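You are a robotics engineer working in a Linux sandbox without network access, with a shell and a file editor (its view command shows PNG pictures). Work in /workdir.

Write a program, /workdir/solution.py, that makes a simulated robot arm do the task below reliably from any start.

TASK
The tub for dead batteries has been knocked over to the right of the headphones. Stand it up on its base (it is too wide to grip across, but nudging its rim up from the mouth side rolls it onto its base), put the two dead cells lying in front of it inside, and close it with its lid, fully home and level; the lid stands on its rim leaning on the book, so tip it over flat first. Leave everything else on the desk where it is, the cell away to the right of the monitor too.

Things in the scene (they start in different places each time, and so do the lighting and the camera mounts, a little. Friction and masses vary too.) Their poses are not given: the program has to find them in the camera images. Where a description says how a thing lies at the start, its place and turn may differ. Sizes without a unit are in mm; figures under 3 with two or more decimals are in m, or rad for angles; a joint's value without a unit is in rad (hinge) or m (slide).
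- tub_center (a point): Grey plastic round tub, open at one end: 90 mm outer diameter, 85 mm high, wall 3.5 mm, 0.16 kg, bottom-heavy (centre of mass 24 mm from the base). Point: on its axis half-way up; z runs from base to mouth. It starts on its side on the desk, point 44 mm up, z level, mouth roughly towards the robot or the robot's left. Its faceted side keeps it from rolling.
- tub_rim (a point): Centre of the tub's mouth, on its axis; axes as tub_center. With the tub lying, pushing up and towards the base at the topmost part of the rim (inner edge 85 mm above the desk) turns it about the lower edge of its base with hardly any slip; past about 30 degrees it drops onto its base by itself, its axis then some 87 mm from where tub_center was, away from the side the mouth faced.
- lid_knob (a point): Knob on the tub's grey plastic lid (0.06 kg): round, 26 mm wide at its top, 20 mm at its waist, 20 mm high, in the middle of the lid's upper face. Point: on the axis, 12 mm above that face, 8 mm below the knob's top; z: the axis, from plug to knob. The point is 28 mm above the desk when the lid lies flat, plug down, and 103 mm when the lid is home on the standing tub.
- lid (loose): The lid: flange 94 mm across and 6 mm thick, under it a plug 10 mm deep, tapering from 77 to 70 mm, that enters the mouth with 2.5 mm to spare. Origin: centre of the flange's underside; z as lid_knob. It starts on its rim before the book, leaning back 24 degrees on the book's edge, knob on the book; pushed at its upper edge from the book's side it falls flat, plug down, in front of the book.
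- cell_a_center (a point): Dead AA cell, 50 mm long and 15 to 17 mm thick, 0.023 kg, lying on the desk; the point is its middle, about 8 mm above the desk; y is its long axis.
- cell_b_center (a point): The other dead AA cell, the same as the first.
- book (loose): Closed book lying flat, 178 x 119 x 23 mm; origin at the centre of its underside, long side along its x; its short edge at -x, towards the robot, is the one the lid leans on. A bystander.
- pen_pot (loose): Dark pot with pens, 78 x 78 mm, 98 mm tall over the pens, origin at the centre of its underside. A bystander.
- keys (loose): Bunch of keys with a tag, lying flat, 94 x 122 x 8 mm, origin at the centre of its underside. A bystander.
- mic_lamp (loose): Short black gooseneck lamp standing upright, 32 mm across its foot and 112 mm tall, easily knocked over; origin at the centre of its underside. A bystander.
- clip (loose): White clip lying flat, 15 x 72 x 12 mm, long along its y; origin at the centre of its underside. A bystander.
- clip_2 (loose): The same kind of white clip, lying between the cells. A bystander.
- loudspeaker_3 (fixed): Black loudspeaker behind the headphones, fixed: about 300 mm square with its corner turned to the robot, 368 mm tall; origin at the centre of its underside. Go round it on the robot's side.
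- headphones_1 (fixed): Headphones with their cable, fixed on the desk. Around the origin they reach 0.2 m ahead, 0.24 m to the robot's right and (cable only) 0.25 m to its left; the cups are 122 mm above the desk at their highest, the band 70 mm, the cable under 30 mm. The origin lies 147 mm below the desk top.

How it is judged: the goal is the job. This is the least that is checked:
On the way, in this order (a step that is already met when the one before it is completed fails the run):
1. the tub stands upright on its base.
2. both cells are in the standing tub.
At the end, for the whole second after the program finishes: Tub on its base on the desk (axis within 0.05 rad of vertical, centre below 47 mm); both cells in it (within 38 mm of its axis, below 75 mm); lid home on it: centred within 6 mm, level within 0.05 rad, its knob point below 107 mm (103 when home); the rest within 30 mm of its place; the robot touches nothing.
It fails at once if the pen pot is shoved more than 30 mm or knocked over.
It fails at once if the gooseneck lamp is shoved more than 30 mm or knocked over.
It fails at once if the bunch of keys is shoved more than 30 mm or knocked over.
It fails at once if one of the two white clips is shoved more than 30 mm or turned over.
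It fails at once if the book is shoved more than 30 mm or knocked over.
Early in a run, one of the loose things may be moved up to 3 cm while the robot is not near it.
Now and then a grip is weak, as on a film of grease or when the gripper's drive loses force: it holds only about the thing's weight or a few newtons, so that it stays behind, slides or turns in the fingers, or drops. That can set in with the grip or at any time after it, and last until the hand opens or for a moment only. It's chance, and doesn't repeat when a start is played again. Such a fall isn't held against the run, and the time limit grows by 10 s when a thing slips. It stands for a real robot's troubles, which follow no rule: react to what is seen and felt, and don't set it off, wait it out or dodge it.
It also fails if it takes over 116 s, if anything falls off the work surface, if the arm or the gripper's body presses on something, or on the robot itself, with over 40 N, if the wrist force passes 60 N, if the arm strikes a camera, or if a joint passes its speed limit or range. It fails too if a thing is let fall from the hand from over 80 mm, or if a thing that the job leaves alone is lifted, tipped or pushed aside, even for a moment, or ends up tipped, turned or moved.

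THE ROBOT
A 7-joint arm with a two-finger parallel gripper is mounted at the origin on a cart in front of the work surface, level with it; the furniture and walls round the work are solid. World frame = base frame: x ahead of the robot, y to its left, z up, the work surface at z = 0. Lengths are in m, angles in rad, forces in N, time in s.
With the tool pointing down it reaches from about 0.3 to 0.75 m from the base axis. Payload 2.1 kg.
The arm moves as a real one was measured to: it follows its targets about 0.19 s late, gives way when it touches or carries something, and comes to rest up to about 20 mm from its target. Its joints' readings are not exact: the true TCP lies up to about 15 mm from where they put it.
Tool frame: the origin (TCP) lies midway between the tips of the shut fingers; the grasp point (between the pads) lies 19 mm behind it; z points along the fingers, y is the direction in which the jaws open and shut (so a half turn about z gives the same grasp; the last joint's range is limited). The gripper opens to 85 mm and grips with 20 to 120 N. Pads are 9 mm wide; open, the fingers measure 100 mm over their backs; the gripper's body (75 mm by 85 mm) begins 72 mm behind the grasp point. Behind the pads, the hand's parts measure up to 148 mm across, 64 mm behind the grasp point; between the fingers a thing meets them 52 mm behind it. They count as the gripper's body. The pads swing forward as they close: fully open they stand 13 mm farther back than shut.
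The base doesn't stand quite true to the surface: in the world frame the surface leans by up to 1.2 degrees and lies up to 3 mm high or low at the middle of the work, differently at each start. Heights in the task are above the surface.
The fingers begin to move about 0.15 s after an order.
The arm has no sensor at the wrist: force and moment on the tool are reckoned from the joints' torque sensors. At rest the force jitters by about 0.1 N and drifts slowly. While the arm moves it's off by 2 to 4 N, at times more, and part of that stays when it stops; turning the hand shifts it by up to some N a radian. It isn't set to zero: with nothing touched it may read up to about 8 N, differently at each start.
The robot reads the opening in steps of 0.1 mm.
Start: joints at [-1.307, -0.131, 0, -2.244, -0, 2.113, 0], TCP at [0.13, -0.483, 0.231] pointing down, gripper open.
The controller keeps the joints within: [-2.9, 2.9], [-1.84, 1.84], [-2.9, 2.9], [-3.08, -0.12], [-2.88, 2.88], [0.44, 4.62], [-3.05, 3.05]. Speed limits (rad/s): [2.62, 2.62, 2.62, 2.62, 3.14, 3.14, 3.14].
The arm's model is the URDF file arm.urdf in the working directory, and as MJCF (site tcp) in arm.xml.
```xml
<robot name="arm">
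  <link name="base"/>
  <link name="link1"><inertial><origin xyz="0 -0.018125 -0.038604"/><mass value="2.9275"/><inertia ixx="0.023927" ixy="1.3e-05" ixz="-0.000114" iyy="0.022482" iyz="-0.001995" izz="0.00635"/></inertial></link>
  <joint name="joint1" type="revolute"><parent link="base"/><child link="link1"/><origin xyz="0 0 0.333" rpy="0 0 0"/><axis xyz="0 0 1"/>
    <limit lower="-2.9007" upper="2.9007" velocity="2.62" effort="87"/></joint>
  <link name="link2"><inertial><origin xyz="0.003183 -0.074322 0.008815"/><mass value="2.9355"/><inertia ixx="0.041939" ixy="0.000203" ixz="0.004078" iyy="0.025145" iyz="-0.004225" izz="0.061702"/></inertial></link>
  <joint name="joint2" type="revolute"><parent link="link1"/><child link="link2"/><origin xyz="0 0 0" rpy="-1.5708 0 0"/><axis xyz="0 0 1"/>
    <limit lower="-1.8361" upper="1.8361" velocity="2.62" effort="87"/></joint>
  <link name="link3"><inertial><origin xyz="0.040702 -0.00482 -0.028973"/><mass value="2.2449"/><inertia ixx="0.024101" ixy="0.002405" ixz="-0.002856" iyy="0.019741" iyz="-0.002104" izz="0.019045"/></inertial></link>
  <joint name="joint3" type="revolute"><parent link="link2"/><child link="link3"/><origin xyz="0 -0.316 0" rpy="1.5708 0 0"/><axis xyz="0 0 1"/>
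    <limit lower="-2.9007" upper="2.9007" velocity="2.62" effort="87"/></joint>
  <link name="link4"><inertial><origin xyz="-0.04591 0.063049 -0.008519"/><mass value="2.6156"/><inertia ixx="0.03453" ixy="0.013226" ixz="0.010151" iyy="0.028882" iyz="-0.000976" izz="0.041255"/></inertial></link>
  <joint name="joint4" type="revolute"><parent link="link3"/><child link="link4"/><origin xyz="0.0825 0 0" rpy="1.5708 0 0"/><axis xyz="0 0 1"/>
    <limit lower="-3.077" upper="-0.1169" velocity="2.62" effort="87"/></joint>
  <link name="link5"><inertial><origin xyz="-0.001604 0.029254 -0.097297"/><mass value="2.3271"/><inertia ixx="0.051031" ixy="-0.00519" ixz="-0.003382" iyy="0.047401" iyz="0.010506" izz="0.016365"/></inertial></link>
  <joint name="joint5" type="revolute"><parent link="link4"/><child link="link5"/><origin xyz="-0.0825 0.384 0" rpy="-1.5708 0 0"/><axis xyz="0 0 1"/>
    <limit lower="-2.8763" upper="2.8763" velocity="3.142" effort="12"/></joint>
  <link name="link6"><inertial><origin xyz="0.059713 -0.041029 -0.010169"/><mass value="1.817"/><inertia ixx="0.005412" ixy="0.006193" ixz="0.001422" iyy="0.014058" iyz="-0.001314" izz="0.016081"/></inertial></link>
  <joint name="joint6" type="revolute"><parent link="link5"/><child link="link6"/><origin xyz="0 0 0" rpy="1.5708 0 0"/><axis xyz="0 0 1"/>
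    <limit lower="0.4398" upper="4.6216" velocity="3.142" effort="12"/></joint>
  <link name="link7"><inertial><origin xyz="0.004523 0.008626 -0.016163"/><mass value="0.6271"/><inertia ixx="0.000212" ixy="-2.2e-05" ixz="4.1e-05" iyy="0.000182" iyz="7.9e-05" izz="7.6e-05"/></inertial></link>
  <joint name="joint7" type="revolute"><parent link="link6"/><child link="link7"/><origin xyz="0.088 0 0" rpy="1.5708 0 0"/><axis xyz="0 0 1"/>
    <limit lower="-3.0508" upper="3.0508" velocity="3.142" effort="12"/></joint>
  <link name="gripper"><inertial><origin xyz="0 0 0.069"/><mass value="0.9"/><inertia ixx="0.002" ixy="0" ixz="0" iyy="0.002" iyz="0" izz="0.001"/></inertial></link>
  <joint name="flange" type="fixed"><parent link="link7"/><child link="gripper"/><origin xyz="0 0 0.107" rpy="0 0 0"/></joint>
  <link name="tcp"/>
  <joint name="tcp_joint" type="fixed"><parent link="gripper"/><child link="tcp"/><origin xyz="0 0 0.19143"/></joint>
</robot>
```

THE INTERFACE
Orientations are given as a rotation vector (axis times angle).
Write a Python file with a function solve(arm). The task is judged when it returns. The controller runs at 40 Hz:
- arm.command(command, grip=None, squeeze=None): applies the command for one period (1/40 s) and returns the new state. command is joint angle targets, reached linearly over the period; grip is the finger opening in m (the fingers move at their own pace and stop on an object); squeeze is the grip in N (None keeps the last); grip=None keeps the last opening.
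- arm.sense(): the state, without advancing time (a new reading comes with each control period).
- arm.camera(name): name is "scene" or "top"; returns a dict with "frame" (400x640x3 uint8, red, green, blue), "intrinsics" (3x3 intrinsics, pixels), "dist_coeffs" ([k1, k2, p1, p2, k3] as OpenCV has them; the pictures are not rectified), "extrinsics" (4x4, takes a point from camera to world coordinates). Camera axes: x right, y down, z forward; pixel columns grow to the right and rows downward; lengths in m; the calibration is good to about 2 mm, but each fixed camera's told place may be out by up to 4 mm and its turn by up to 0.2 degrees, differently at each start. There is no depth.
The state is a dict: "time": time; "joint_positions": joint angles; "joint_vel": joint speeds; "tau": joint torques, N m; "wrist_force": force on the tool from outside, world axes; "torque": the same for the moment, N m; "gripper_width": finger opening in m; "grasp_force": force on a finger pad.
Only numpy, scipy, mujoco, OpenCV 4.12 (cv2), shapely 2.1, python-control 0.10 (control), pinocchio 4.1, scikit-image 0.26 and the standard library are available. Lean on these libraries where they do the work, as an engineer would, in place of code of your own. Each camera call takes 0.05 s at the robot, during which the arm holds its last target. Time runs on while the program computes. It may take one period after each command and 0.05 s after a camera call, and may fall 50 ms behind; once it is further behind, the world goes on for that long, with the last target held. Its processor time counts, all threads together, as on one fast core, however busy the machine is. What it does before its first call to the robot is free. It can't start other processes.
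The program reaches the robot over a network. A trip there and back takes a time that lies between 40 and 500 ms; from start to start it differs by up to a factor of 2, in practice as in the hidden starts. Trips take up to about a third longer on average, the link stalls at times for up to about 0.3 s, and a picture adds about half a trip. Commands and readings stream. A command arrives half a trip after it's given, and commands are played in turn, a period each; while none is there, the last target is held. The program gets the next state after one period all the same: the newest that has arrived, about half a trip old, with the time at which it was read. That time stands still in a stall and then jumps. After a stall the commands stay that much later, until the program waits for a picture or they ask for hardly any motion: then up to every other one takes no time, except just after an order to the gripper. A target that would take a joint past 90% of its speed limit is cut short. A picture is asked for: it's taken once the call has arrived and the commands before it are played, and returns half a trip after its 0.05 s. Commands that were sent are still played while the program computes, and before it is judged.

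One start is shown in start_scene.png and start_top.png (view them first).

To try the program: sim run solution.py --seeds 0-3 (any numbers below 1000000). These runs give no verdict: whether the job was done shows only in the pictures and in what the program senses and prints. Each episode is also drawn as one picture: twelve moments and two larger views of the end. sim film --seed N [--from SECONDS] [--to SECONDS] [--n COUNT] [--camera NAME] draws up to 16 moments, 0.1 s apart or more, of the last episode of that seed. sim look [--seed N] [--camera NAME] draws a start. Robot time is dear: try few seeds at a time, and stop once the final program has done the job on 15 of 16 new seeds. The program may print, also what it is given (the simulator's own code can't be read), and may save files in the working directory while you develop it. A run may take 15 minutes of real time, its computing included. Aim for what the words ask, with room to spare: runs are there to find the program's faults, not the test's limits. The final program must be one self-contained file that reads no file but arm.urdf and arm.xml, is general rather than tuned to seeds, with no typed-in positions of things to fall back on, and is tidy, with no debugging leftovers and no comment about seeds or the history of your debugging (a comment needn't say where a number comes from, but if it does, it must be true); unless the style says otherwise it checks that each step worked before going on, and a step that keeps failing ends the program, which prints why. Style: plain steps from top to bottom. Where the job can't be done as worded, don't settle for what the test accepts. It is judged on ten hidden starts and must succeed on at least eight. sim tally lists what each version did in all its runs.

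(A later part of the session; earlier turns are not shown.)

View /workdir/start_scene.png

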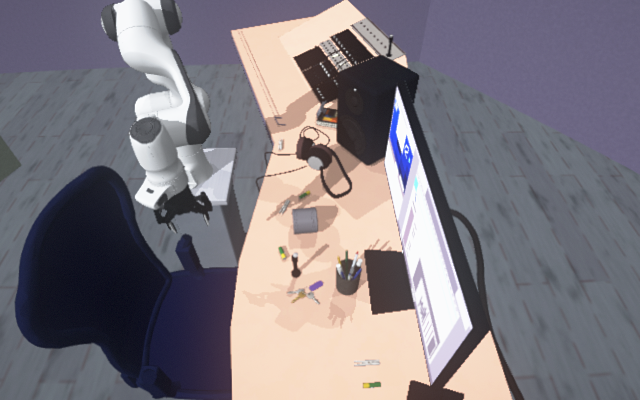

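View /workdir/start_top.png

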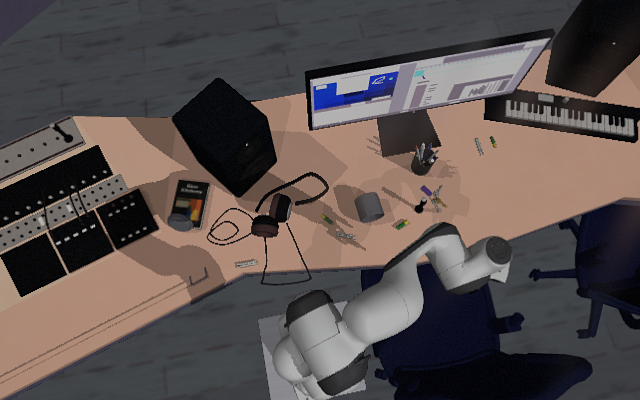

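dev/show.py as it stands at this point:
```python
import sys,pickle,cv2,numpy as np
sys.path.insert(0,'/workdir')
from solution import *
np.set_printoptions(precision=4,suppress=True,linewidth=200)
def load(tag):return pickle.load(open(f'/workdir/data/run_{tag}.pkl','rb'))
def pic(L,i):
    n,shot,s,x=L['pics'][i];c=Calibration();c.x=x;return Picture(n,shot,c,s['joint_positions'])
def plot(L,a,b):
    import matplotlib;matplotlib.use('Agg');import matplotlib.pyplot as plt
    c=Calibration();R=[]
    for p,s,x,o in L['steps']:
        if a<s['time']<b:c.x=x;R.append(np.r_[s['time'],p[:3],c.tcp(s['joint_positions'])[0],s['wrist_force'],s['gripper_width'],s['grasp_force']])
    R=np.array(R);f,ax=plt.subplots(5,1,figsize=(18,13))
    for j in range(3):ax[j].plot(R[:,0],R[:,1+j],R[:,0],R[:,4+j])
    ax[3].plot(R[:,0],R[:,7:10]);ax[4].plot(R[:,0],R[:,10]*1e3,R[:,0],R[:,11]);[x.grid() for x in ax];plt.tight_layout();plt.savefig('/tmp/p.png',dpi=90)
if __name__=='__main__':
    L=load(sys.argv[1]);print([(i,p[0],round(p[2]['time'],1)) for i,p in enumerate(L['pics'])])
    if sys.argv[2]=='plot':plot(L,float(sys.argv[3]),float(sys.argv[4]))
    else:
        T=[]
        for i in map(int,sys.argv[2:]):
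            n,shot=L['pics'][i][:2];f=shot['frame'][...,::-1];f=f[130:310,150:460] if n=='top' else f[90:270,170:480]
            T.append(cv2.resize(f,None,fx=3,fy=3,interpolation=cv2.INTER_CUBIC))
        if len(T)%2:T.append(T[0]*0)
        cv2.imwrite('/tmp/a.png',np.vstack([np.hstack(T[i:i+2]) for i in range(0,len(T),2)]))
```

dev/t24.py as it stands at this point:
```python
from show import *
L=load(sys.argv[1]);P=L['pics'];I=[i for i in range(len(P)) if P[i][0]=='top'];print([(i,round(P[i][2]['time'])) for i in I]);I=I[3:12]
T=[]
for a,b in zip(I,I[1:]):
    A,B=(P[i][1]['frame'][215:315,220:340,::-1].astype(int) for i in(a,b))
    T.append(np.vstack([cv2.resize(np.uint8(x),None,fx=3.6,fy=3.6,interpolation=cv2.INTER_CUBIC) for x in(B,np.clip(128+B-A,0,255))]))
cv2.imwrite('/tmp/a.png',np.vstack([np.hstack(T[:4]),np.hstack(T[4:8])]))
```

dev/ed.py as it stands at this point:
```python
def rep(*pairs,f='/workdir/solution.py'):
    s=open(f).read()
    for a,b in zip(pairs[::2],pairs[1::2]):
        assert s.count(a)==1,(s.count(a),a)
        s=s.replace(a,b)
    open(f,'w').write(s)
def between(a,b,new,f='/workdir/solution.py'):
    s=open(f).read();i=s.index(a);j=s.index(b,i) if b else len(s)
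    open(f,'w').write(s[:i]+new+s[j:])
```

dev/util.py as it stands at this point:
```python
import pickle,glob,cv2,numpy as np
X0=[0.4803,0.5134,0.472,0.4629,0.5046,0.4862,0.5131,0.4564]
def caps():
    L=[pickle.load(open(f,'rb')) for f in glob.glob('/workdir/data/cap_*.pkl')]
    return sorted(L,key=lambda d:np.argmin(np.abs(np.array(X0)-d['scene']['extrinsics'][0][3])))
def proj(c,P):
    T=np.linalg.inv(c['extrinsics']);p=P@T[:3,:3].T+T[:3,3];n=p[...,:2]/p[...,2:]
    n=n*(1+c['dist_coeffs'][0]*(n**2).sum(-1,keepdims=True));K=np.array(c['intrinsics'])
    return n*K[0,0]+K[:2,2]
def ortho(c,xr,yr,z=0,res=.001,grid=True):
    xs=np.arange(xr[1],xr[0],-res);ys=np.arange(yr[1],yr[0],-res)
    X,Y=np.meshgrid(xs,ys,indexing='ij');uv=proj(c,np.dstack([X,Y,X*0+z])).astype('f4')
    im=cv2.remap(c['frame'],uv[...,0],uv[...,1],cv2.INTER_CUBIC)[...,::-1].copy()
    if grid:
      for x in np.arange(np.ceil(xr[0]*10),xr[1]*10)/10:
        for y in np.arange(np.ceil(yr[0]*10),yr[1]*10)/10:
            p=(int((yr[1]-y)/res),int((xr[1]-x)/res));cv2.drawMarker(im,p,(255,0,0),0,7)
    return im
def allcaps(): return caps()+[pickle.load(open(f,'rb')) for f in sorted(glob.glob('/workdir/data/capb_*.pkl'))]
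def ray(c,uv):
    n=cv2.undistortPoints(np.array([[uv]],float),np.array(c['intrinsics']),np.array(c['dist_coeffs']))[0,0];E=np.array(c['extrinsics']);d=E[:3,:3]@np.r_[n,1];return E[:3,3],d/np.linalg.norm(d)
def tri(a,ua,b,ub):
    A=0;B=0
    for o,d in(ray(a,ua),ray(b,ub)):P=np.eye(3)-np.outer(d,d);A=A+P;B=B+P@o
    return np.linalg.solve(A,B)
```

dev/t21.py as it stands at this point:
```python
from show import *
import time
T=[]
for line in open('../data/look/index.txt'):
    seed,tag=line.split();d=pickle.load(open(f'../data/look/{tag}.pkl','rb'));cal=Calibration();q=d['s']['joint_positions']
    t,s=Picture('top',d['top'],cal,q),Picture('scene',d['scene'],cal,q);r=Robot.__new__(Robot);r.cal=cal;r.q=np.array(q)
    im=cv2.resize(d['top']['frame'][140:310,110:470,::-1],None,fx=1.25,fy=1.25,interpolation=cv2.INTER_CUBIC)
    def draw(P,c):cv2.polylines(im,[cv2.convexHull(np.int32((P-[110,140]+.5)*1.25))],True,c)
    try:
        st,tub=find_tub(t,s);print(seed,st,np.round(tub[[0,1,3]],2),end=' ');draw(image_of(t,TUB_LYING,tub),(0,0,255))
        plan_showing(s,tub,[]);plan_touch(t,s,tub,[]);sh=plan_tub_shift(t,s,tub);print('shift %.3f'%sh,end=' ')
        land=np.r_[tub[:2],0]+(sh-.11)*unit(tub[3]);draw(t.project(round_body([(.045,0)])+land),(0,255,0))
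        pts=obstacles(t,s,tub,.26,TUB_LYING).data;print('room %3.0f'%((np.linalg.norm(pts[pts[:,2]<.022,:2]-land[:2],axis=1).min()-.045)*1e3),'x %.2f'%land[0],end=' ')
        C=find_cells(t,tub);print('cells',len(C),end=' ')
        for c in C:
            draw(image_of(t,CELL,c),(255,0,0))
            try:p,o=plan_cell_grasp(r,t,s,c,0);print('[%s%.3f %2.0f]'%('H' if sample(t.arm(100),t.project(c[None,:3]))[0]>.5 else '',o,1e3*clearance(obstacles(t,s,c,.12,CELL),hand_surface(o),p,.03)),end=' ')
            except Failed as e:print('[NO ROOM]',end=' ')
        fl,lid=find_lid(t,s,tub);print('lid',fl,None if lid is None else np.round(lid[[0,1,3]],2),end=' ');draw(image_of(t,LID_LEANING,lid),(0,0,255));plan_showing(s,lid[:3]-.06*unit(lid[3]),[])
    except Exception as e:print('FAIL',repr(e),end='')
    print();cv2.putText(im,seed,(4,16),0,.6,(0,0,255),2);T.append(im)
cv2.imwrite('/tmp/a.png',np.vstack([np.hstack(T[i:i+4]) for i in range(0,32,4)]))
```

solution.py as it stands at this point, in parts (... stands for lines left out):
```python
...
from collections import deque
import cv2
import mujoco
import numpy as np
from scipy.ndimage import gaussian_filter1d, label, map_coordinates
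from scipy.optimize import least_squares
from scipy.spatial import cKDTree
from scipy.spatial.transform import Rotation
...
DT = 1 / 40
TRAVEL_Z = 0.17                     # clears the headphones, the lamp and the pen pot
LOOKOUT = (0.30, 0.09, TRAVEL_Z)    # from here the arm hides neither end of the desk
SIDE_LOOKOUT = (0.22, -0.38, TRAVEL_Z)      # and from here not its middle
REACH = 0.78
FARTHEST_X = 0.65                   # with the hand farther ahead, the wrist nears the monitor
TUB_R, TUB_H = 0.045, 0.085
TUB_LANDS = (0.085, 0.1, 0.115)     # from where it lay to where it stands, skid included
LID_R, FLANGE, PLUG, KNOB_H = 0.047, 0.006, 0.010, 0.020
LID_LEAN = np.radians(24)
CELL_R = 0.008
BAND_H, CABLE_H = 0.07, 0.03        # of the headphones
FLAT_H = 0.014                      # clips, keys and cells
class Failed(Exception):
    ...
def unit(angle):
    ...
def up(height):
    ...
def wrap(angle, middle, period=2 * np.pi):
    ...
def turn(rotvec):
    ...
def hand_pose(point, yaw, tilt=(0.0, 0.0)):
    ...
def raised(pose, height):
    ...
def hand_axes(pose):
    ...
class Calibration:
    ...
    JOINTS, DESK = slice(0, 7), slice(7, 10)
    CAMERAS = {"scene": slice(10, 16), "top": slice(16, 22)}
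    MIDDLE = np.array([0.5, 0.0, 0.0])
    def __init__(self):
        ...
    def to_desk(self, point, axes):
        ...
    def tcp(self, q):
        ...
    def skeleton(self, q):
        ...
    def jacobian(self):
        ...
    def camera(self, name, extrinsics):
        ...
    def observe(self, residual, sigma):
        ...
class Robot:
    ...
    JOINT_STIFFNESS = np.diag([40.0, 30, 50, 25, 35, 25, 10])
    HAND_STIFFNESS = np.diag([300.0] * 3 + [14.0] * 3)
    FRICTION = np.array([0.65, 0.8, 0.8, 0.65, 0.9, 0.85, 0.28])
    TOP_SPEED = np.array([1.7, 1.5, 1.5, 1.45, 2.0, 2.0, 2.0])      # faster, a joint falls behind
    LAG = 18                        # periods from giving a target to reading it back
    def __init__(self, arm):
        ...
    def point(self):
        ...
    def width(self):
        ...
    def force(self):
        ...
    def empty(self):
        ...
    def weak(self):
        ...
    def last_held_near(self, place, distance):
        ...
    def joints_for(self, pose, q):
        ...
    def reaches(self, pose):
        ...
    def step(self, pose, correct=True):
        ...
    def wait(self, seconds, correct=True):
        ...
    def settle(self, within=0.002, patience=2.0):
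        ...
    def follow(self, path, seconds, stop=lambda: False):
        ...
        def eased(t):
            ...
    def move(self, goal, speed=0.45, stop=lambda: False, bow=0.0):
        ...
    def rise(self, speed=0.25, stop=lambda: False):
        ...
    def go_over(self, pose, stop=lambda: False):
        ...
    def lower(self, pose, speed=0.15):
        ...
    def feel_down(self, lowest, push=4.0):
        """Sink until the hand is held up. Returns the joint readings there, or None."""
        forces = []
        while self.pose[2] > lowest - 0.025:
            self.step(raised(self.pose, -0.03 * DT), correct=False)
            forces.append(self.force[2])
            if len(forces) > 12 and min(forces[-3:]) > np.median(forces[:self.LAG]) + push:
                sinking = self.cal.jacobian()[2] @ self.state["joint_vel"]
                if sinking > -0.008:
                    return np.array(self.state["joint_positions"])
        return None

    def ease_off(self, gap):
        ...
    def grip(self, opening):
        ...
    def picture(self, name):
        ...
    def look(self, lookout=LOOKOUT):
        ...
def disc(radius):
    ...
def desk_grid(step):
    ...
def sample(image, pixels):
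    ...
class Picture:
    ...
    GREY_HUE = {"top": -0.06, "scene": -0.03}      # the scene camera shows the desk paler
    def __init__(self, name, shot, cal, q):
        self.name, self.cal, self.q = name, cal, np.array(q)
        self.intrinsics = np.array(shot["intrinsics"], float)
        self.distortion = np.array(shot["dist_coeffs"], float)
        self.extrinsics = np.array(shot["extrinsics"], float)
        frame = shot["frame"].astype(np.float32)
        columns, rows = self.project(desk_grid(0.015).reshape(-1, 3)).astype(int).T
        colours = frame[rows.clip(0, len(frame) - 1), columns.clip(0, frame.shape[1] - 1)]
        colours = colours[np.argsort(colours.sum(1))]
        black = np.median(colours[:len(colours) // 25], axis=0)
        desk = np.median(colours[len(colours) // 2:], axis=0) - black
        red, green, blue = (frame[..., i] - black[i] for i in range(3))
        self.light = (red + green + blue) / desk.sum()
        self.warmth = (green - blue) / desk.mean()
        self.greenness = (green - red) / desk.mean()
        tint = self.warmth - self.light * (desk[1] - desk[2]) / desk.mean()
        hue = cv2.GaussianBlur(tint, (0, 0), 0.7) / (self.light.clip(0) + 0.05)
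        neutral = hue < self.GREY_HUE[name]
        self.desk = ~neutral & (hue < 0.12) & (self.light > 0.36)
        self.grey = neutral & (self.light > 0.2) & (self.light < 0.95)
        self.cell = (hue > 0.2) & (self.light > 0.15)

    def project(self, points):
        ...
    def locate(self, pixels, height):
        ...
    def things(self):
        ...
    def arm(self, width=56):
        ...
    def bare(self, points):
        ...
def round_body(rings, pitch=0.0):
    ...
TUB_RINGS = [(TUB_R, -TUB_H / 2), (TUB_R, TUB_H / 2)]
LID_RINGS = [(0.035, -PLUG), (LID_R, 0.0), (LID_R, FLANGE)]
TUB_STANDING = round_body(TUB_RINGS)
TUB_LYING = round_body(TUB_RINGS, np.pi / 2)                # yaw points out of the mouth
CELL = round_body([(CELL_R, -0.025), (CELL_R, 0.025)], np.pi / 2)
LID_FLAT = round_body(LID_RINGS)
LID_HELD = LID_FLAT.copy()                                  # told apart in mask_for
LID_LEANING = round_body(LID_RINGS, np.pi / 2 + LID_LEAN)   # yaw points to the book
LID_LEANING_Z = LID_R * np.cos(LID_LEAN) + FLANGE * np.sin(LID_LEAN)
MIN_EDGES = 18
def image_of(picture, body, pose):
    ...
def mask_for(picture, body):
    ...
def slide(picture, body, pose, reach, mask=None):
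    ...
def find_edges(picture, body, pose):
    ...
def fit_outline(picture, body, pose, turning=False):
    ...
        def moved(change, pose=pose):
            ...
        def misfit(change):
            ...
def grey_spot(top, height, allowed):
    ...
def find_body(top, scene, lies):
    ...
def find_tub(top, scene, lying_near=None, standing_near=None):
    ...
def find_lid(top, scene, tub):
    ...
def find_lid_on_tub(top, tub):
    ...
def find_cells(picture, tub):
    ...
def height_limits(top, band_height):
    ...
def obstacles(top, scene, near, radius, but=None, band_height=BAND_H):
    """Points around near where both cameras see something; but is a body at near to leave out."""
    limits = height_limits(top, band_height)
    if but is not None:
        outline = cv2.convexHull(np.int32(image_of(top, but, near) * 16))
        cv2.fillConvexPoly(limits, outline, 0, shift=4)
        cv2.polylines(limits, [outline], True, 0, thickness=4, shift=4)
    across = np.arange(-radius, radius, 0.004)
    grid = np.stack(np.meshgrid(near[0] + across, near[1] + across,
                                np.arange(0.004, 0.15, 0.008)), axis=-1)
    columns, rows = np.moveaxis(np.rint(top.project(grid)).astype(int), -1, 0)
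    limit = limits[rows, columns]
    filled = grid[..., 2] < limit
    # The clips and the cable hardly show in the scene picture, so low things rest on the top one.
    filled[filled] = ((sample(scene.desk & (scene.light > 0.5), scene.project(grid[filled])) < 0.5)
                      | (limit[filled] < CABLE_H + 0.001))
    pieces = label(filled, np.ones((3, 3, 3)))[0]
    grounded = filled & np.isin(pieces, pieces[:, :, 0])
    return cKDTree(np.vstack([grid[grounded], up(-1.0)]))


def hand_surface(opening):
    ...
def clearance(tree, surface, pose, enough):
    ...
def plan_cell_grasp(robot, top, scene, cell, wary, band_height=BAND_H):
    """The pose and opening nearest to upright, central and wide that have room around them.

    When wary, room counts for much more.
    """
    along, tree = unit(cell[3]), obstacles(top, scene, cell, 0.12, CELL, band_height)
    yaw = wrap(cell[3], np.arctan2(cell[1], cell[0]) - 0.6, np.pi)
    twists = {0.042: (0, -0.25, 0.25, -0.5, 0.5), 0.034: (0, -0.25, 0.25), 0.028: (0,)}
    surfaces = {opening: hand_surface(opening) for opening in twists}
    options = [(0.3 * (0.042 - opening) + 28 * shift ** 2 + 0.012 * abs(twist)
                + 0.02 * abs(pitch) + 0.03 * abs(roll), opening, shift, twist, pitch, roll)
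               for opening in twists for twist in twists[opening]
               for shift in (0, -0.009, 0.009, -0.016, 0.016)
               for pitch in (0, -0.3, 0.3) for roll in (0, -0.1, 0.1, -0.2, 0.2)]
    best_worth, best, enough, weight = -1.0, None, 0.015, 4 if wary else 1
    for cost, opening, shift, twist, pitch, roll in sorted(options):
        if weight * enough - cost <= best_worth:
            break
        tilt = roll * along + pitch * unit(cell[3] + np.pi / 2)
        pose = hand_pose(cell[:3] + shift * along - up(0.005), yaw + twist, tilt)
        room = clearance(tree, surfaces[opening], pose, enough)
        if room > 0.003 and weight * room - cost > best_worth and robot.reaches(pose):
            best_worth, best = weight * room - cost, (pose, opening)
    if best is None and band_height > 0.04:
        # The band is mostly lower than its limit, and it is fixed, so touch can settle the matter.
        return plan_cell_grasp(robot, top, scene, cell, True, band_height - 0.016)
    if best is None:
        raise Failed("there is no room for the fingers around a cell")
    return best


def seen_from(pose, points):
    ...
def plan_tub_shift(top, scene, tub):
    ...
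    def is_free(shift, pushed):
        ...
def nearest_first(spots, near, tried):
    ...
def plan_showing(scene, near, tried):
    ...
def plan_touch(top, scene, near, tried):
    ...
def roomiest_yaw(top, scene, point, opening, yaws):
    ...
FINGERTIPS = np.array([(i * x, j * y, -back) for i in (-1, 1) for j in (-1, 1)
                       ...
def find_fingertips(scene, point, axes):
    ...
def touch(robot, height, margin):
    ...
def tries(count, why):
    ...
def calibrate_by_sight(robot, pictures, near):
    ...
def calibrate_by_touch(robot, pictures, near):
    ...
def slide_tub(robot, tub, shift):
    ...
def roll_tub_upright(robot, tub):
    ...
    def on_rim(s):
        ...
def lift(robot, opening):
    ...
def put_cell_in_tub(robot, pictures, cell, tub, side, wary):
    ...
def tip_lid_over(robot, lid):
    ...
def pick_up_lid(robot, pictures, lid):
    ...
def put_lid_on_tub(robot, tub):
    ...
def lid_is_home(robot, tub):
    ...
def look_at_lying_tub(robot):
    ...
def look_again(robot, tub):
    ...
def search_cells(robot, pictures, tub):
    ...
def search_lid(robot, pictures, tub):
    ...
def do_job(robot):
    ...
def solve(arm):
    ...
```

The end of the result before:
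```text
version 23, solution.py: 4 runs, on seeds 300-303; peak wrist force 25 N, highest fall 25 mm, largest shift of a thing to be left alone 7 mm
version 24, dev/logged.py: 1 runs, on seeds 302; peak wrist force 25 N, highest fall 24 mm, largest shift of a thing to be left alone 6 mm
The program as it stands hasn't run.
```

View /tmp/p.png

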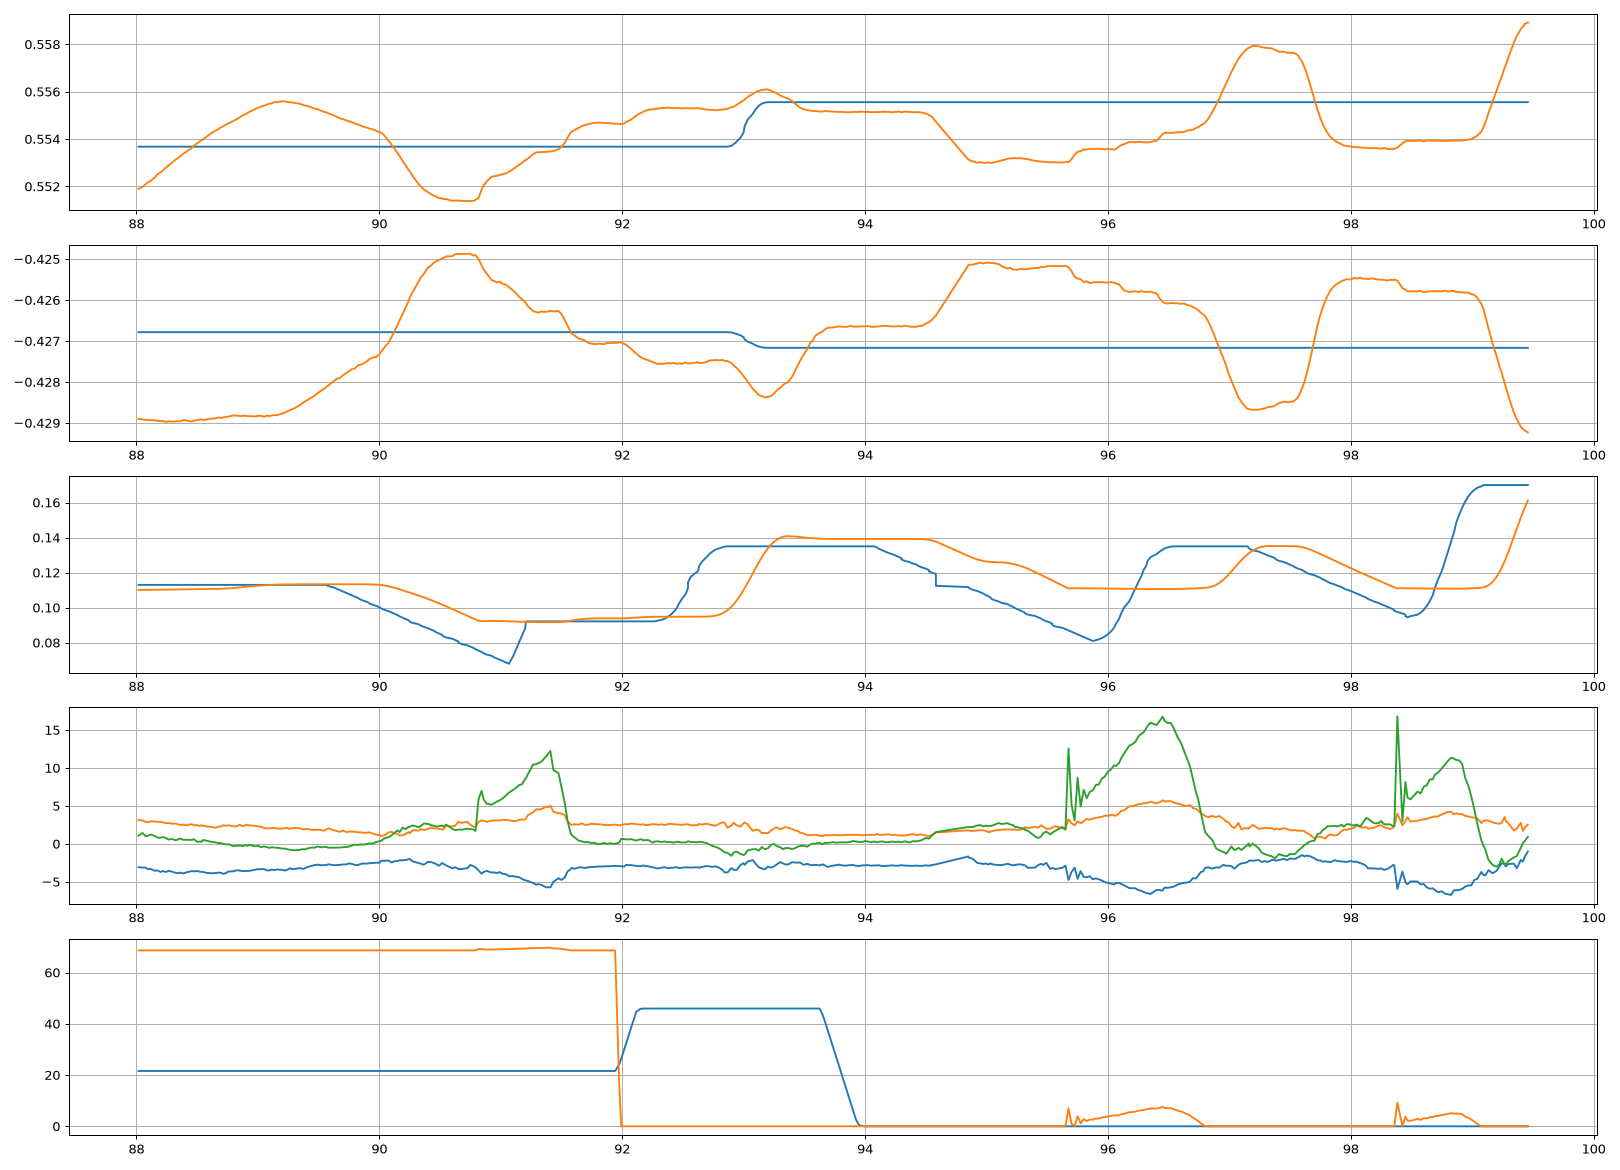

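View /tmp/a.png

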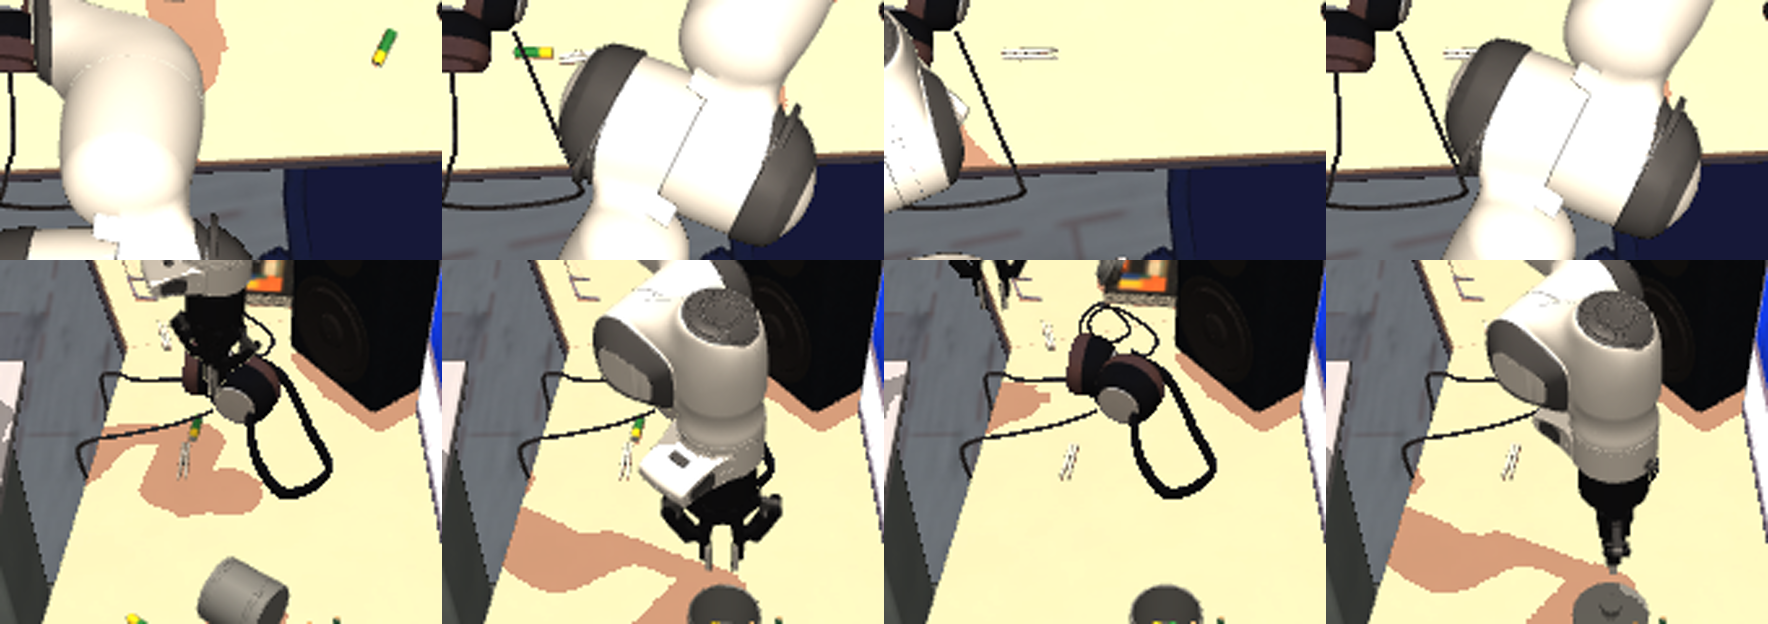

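```bash
cd /workdir/dev; python show.py -0.0418 plot 52.5 59.5 >/dev/null; cat > t24.py <<'EOF'
from show import *
L=load('-0.0418');P=L['pics'];T=[]
for i in(0,11,13,15):
    p=pic(L,i);u=p.project(np.array([.43,-.06,.008])).astype(int);x,y=u[0]-28,u[1]-22
    im=cv2.resize(P[i][1]['frame'][y:y+44,x:x+56,::-1],None,fx=8,fy=8,interpolation=cv2.INTER_CUBIC)
    lim=cv2.resize(cv2.applyColorMap(np.uint8(np.sqrt(height_limits(p,.07)/.17)*255)[y:y+44,x:x+56],cv2.COLORMAP_JET),None,fx=8,fy=8,interpolation=cv2.INTER_NEAREST)
    if i==13:
        pose=np.array([0.4342,-0.0396,0.003,-1.6253,0.2862,-0.0899]);H=hand_surface(.042)@hand_axes(pose).T+pose[:3]
        for q in p.project(H[:24]):cv2.circle(im,tuple(np.int32((q-[x,y]+.5)*8)),2,(0,0,255),-1)
    T.append(np.vstack([im,lim]))
cv2.imwrite('/tmp/a.png',np.hstack(T))
EOF
python t24.py; cd ..;  sim film --seed 302 --from 55.5 --to 58.5 --n 16 --camera scene; python - <<'EOF'
import cv2,glob,os,numpy as np
im=cv2.imread(max(glob.glob('pics/part*_302.png'),key=os.path.getmtime))
T=[cv2.resize(im[y+75:y+135,x+105:x+175],None,fx=5,fy=5,interpolation=cv2.INTER_CUBIC) for y in range(0,900,225) for x in range(0,1200,300)]
cv2.imwrite('/tmp/f.png',np.vstack([np.hstack(T[i:i+4]) for i in range(0,16,4)]))
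EOF
```

View /tmp/a.png

View /tmp/p.png

View /tmp/f.png

```text
picture: /workdir/pics/part_32_302.png
```

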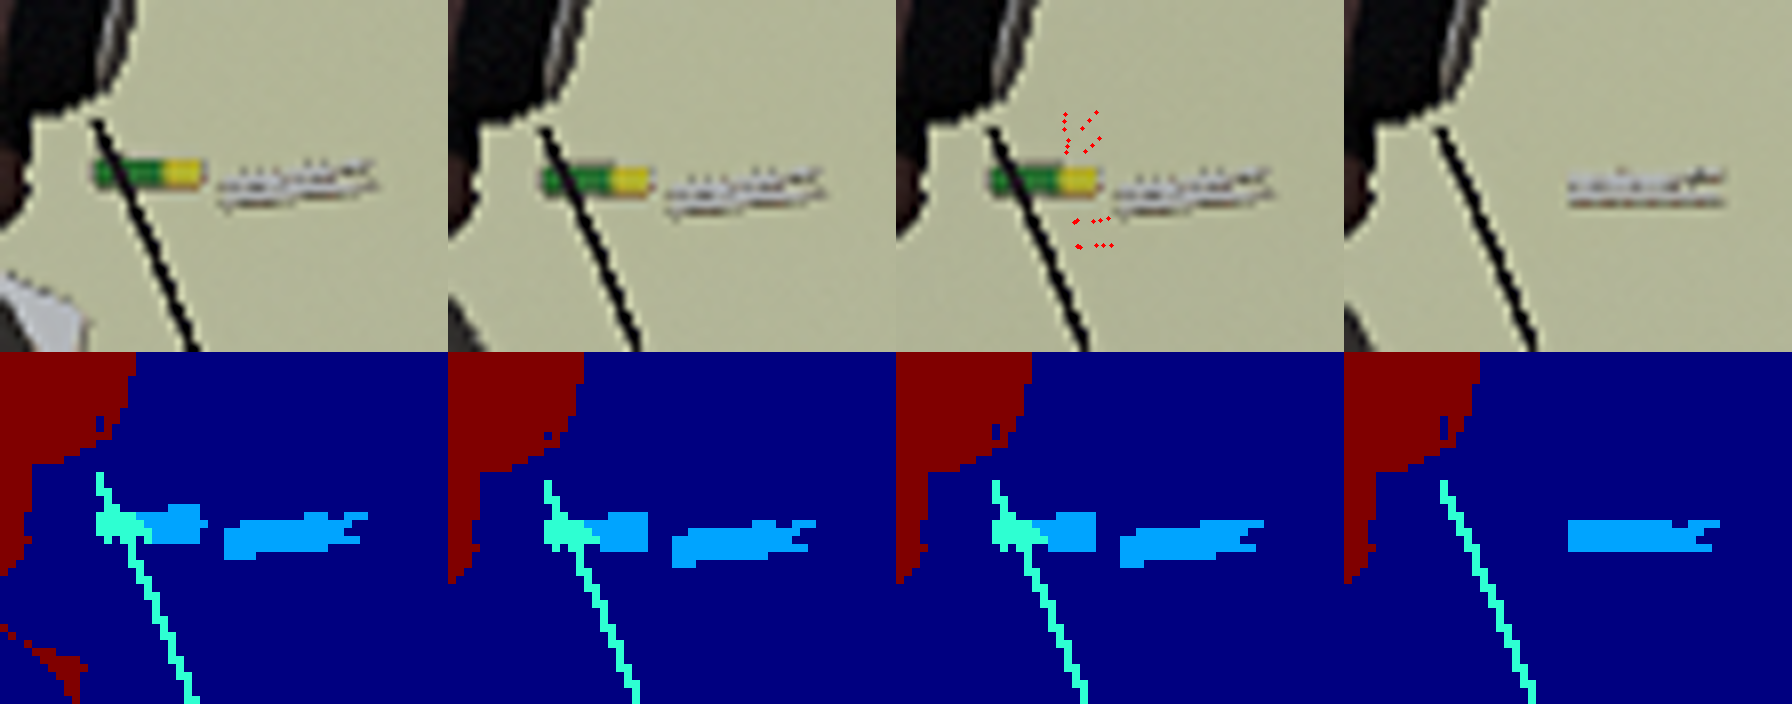

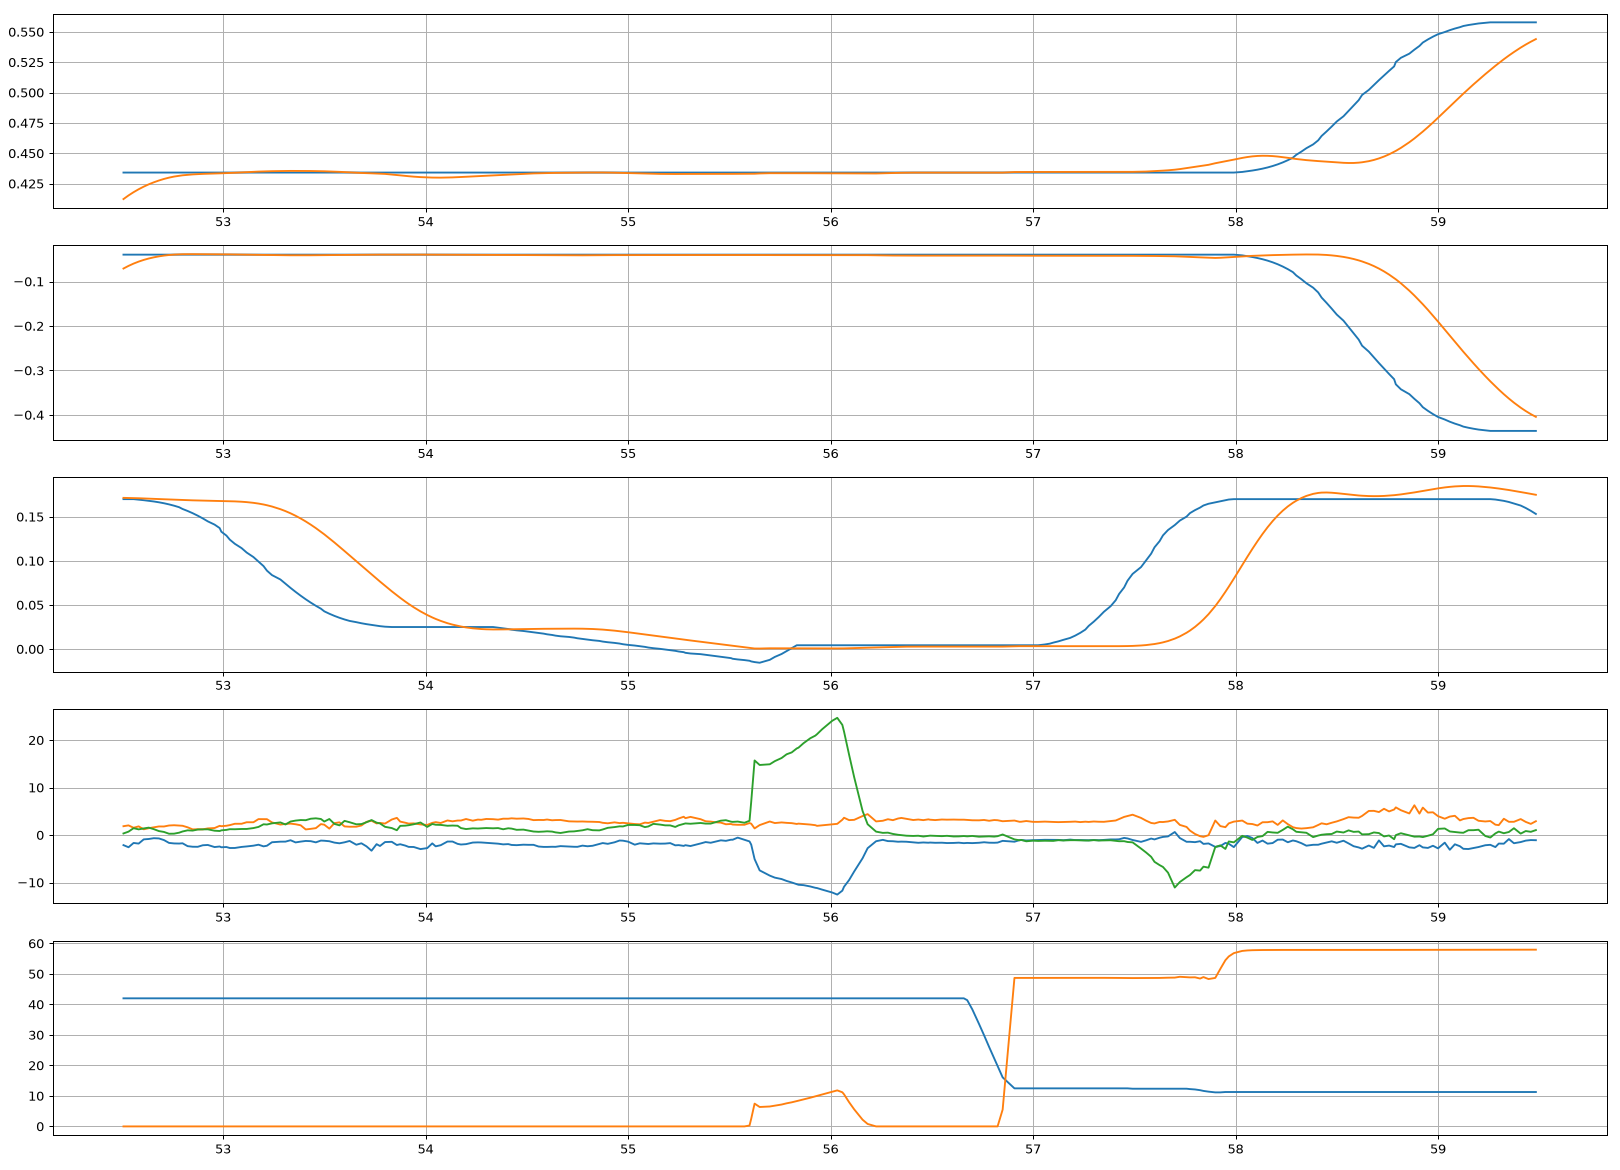

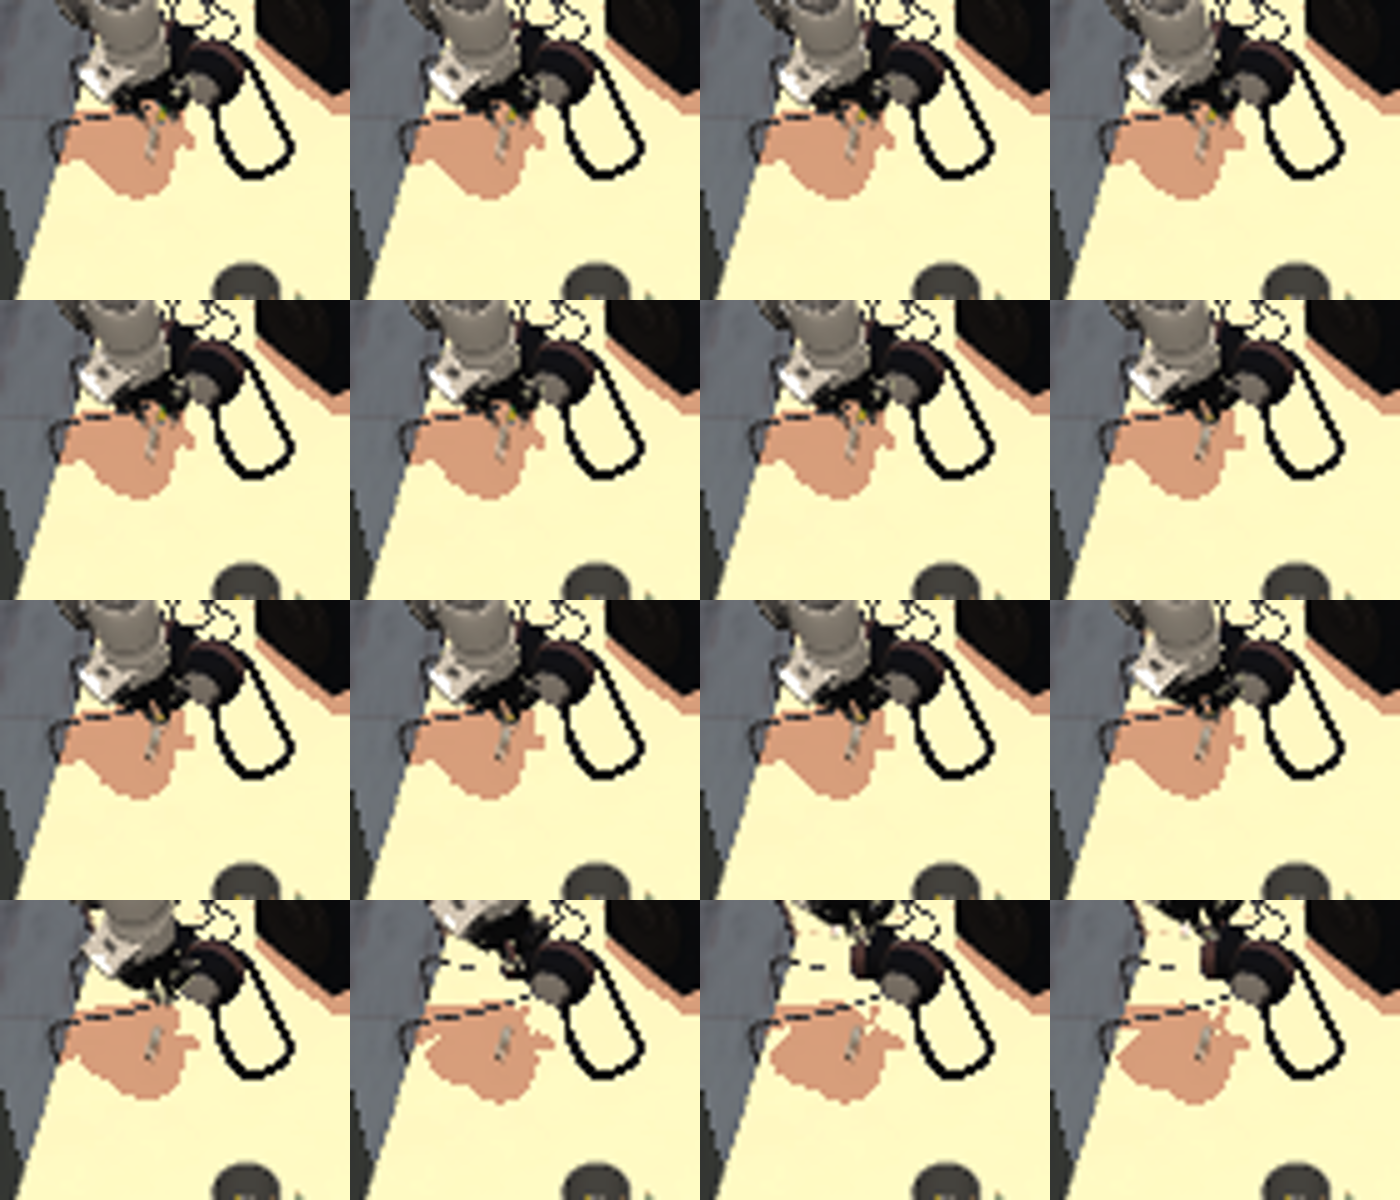

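```bash
cd /workdir/dev; cp ../solution.py sol_v23.py; python - <<'EOF'
from ed import *
rep('''    surfaces = {opening: hand_surface(opening) for opening in twists}
''','''    shut = hand_surface(2 * CELL_R)
    shut_tips = shut[shut[:, 2] > -0.02]
    surfaces = {opening: np.vstack([hand_surface(opening), shut_tips]) for opening in twists}
''',
'''        cv2.fillConvexPoly(limits, outline, 0, shift=4)
        cv2.polylines(limits, [outline], True, 0, thickness=4, shift=4)
''','''        body = cv2.fillConvexPoly(np.zeros(limits.shape, np.uint8), outline, 1, shift=4)
        cv2.polylines(body, [outline], True, 1, thickness=4, shift=4)
        limits[(body > 0) & ~top.white] = 0
''',
'''        self.cell = (hue''','''        self.white = neutral & (self.light > 0.95)
        self.cell = (hue''',
'while self.pose[2] > lowest - 0.025:','while self.pose[2] > lowest - 0.035:')
EOF
cat > t25.py <<'EOF'
from util import allcaps
from show import *
import importlib.util
sp=importlib.util.spec_from_file_location('old','sol_v23.py');O=importlib.util.module_from_spec(sp);sp.loader.exec_module(O)
def rb(q,cal):r=Robot.__new__(Robot);r.cal=cal;r.q=np.array(q);return r
P=[];D=list(enumerate(allcaps()))+[(l.split()[0],pickle.load(open(f'../data/look/{l.split()[1]}.pkl','rb'))) for l in open('../data/look/index.txt')]
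for i,d in D:
    cal=Calibration();q=d['s']['joint_positions'];P.append((i,Picture('top',d['top'],cal,q),Picture('scene',d['scene'],cal,q),None))
for tag,k,tub in(('-0.0418',13,[.555,-.427,.0425,0]),('-0.0336',None,[.64,-.337,.0425,0])):
    L=load(tag);k=k or 9;t,s=pic(L,k),pic(L,k+1);s.cal=t.cal;P.append((tag,t,s,np.array(tub)))
for i,t,s,tub in P:
    if tub is None:
        st,tub=find_tub(t,s);a,b=plan_tub_shift(t,s,tub),O.plan_tub_shift(t,s,tub)
        if a!=b:print(i,'SHIFT',a,b)
    for c in find_cells(t,tub):
        R=[]
        for f in(O.plan_cell_grasp,plan_cell_grasp):
            try:p,o=f(rb(t.q,t.cal),t,s,c,0);sh=hand_surface(.016);R.append('%.3f sh %6.3f tw %5.2f tilt %s room %2.0f'%(o,seen_from(c,p[:3])[0],wrap(p[3]-c[3],0,np.pi)+1e-6,np.round(p[4:],2)+0,1e3*clearance(obstacles(t,s,c,.12,CELL),np.vstack([hand_surface(o),sh[sh[:,2]>-.02]]),p,.03)))
            except Exception as e:R.append(str(e))
        if R[0]!=R[1] or str(i)[0]=='-':print(i,c[:2],R[0],' -> ',R[1])
EOF
python t25.py
```

```text
9 SHIFT 0.11 0.105
-0.0418 [ 0.4368 -0.031 ] 0.042 sh -0.009 tw  0.25 tilt [ 0.29 -0.09] room  9  ->  0.028 sh -0.009 tw  0.00 tilt [ 0.29 -0.09] room 11
-0.0336 [ 0.5074 -0.1349] 0.028 sh  0.009 tw  0.00 tilt [ 0.08 -0.19] room  1  ->  0.028 sh  0.009 tw  0.00 tilt [ 0.08 -0.19] room  1
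-0.0336 [ 0.333  -0.4045] 0.042 sh  0.000 tw  0.00 tilt [-0.06 -0.08] room 20  ->  0.042 sh  0.000 tw  0.00 tilt [-0.06 -0.08] room 20
```

```bash
cd /workdir/dev; python - <<'EOF'
from ed import *
rep('''        body = cv2.fillConvexPoly(np.zeros(limits.shape, np.uint8), outline, 1, shift=4)
        cv2.polylines(body, [outline], True, 1, thickness=4, shift=4)
        limits[(body > 0) & ~top.white] = 0
''','''        cv2.fillConvexPoly(limits, outline, 0, shift=4)
        fringe = cv2.polylines(np.zeros_like(limits), [outline], True, 1, thickness=4, shift=4)
        limits[(fringe > 0) & ~top.white] = 0
''')
EOF
python t25.py; cd ..;  awk 'length>100{print FNR": "length}' solution.py; python -m pyflakes solution.py; md5sum solution.py; sim run solution.py --seeds 302 | grep -v "drawn\|printed"; sim tally | tail -1
```

```text
9 SHIFT 0.11 0.105
-0.0418 [ 0.4368 -0.031 ] 0.042 sh -0.009 tw  0.25 tilt [ 0.29 -0.09] room  9  ->  0.028 sh -0.009 tw  0.00 tilt [ 0.29 -0.09] room 11
-0.0336 [ 0.5074 -0.1349] 0.028 sh  0.009 tw  0.00 tilt [ 0.08 -0.19] room  1  ->  0.028 sh  0.009 tw  0.00 tilt [ 0.08 -0.19] room  1
-0.0336 [ 0.333  -0.4045] 0.042 sh  0.000 tw  0.00 tilt [-0.06 -0.08] room 20  ->  0.042 sh  0.000 tw  0.00 tilt [-0.06 -0.08] room 20
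9c468dcc52f953af022c2ec272d5bdd5  solution.py
seed 302: ran (99.03 s, 1.22 s of it while the program computed)
  peaks (forces smoothed over 0.04 s; joint_speed as a share of its limit): {'wrist_N': 22.77, 'joint_speed': 0.71}
    Done: the tub stands, with both cells in it and the lid home.
1 run
version 25, solution.py as it stands: 1 runs, on seeds 302; peak wrist force 23 N, highest fall 20 mm, largest shift of a thing to be left alone 0 mm
```

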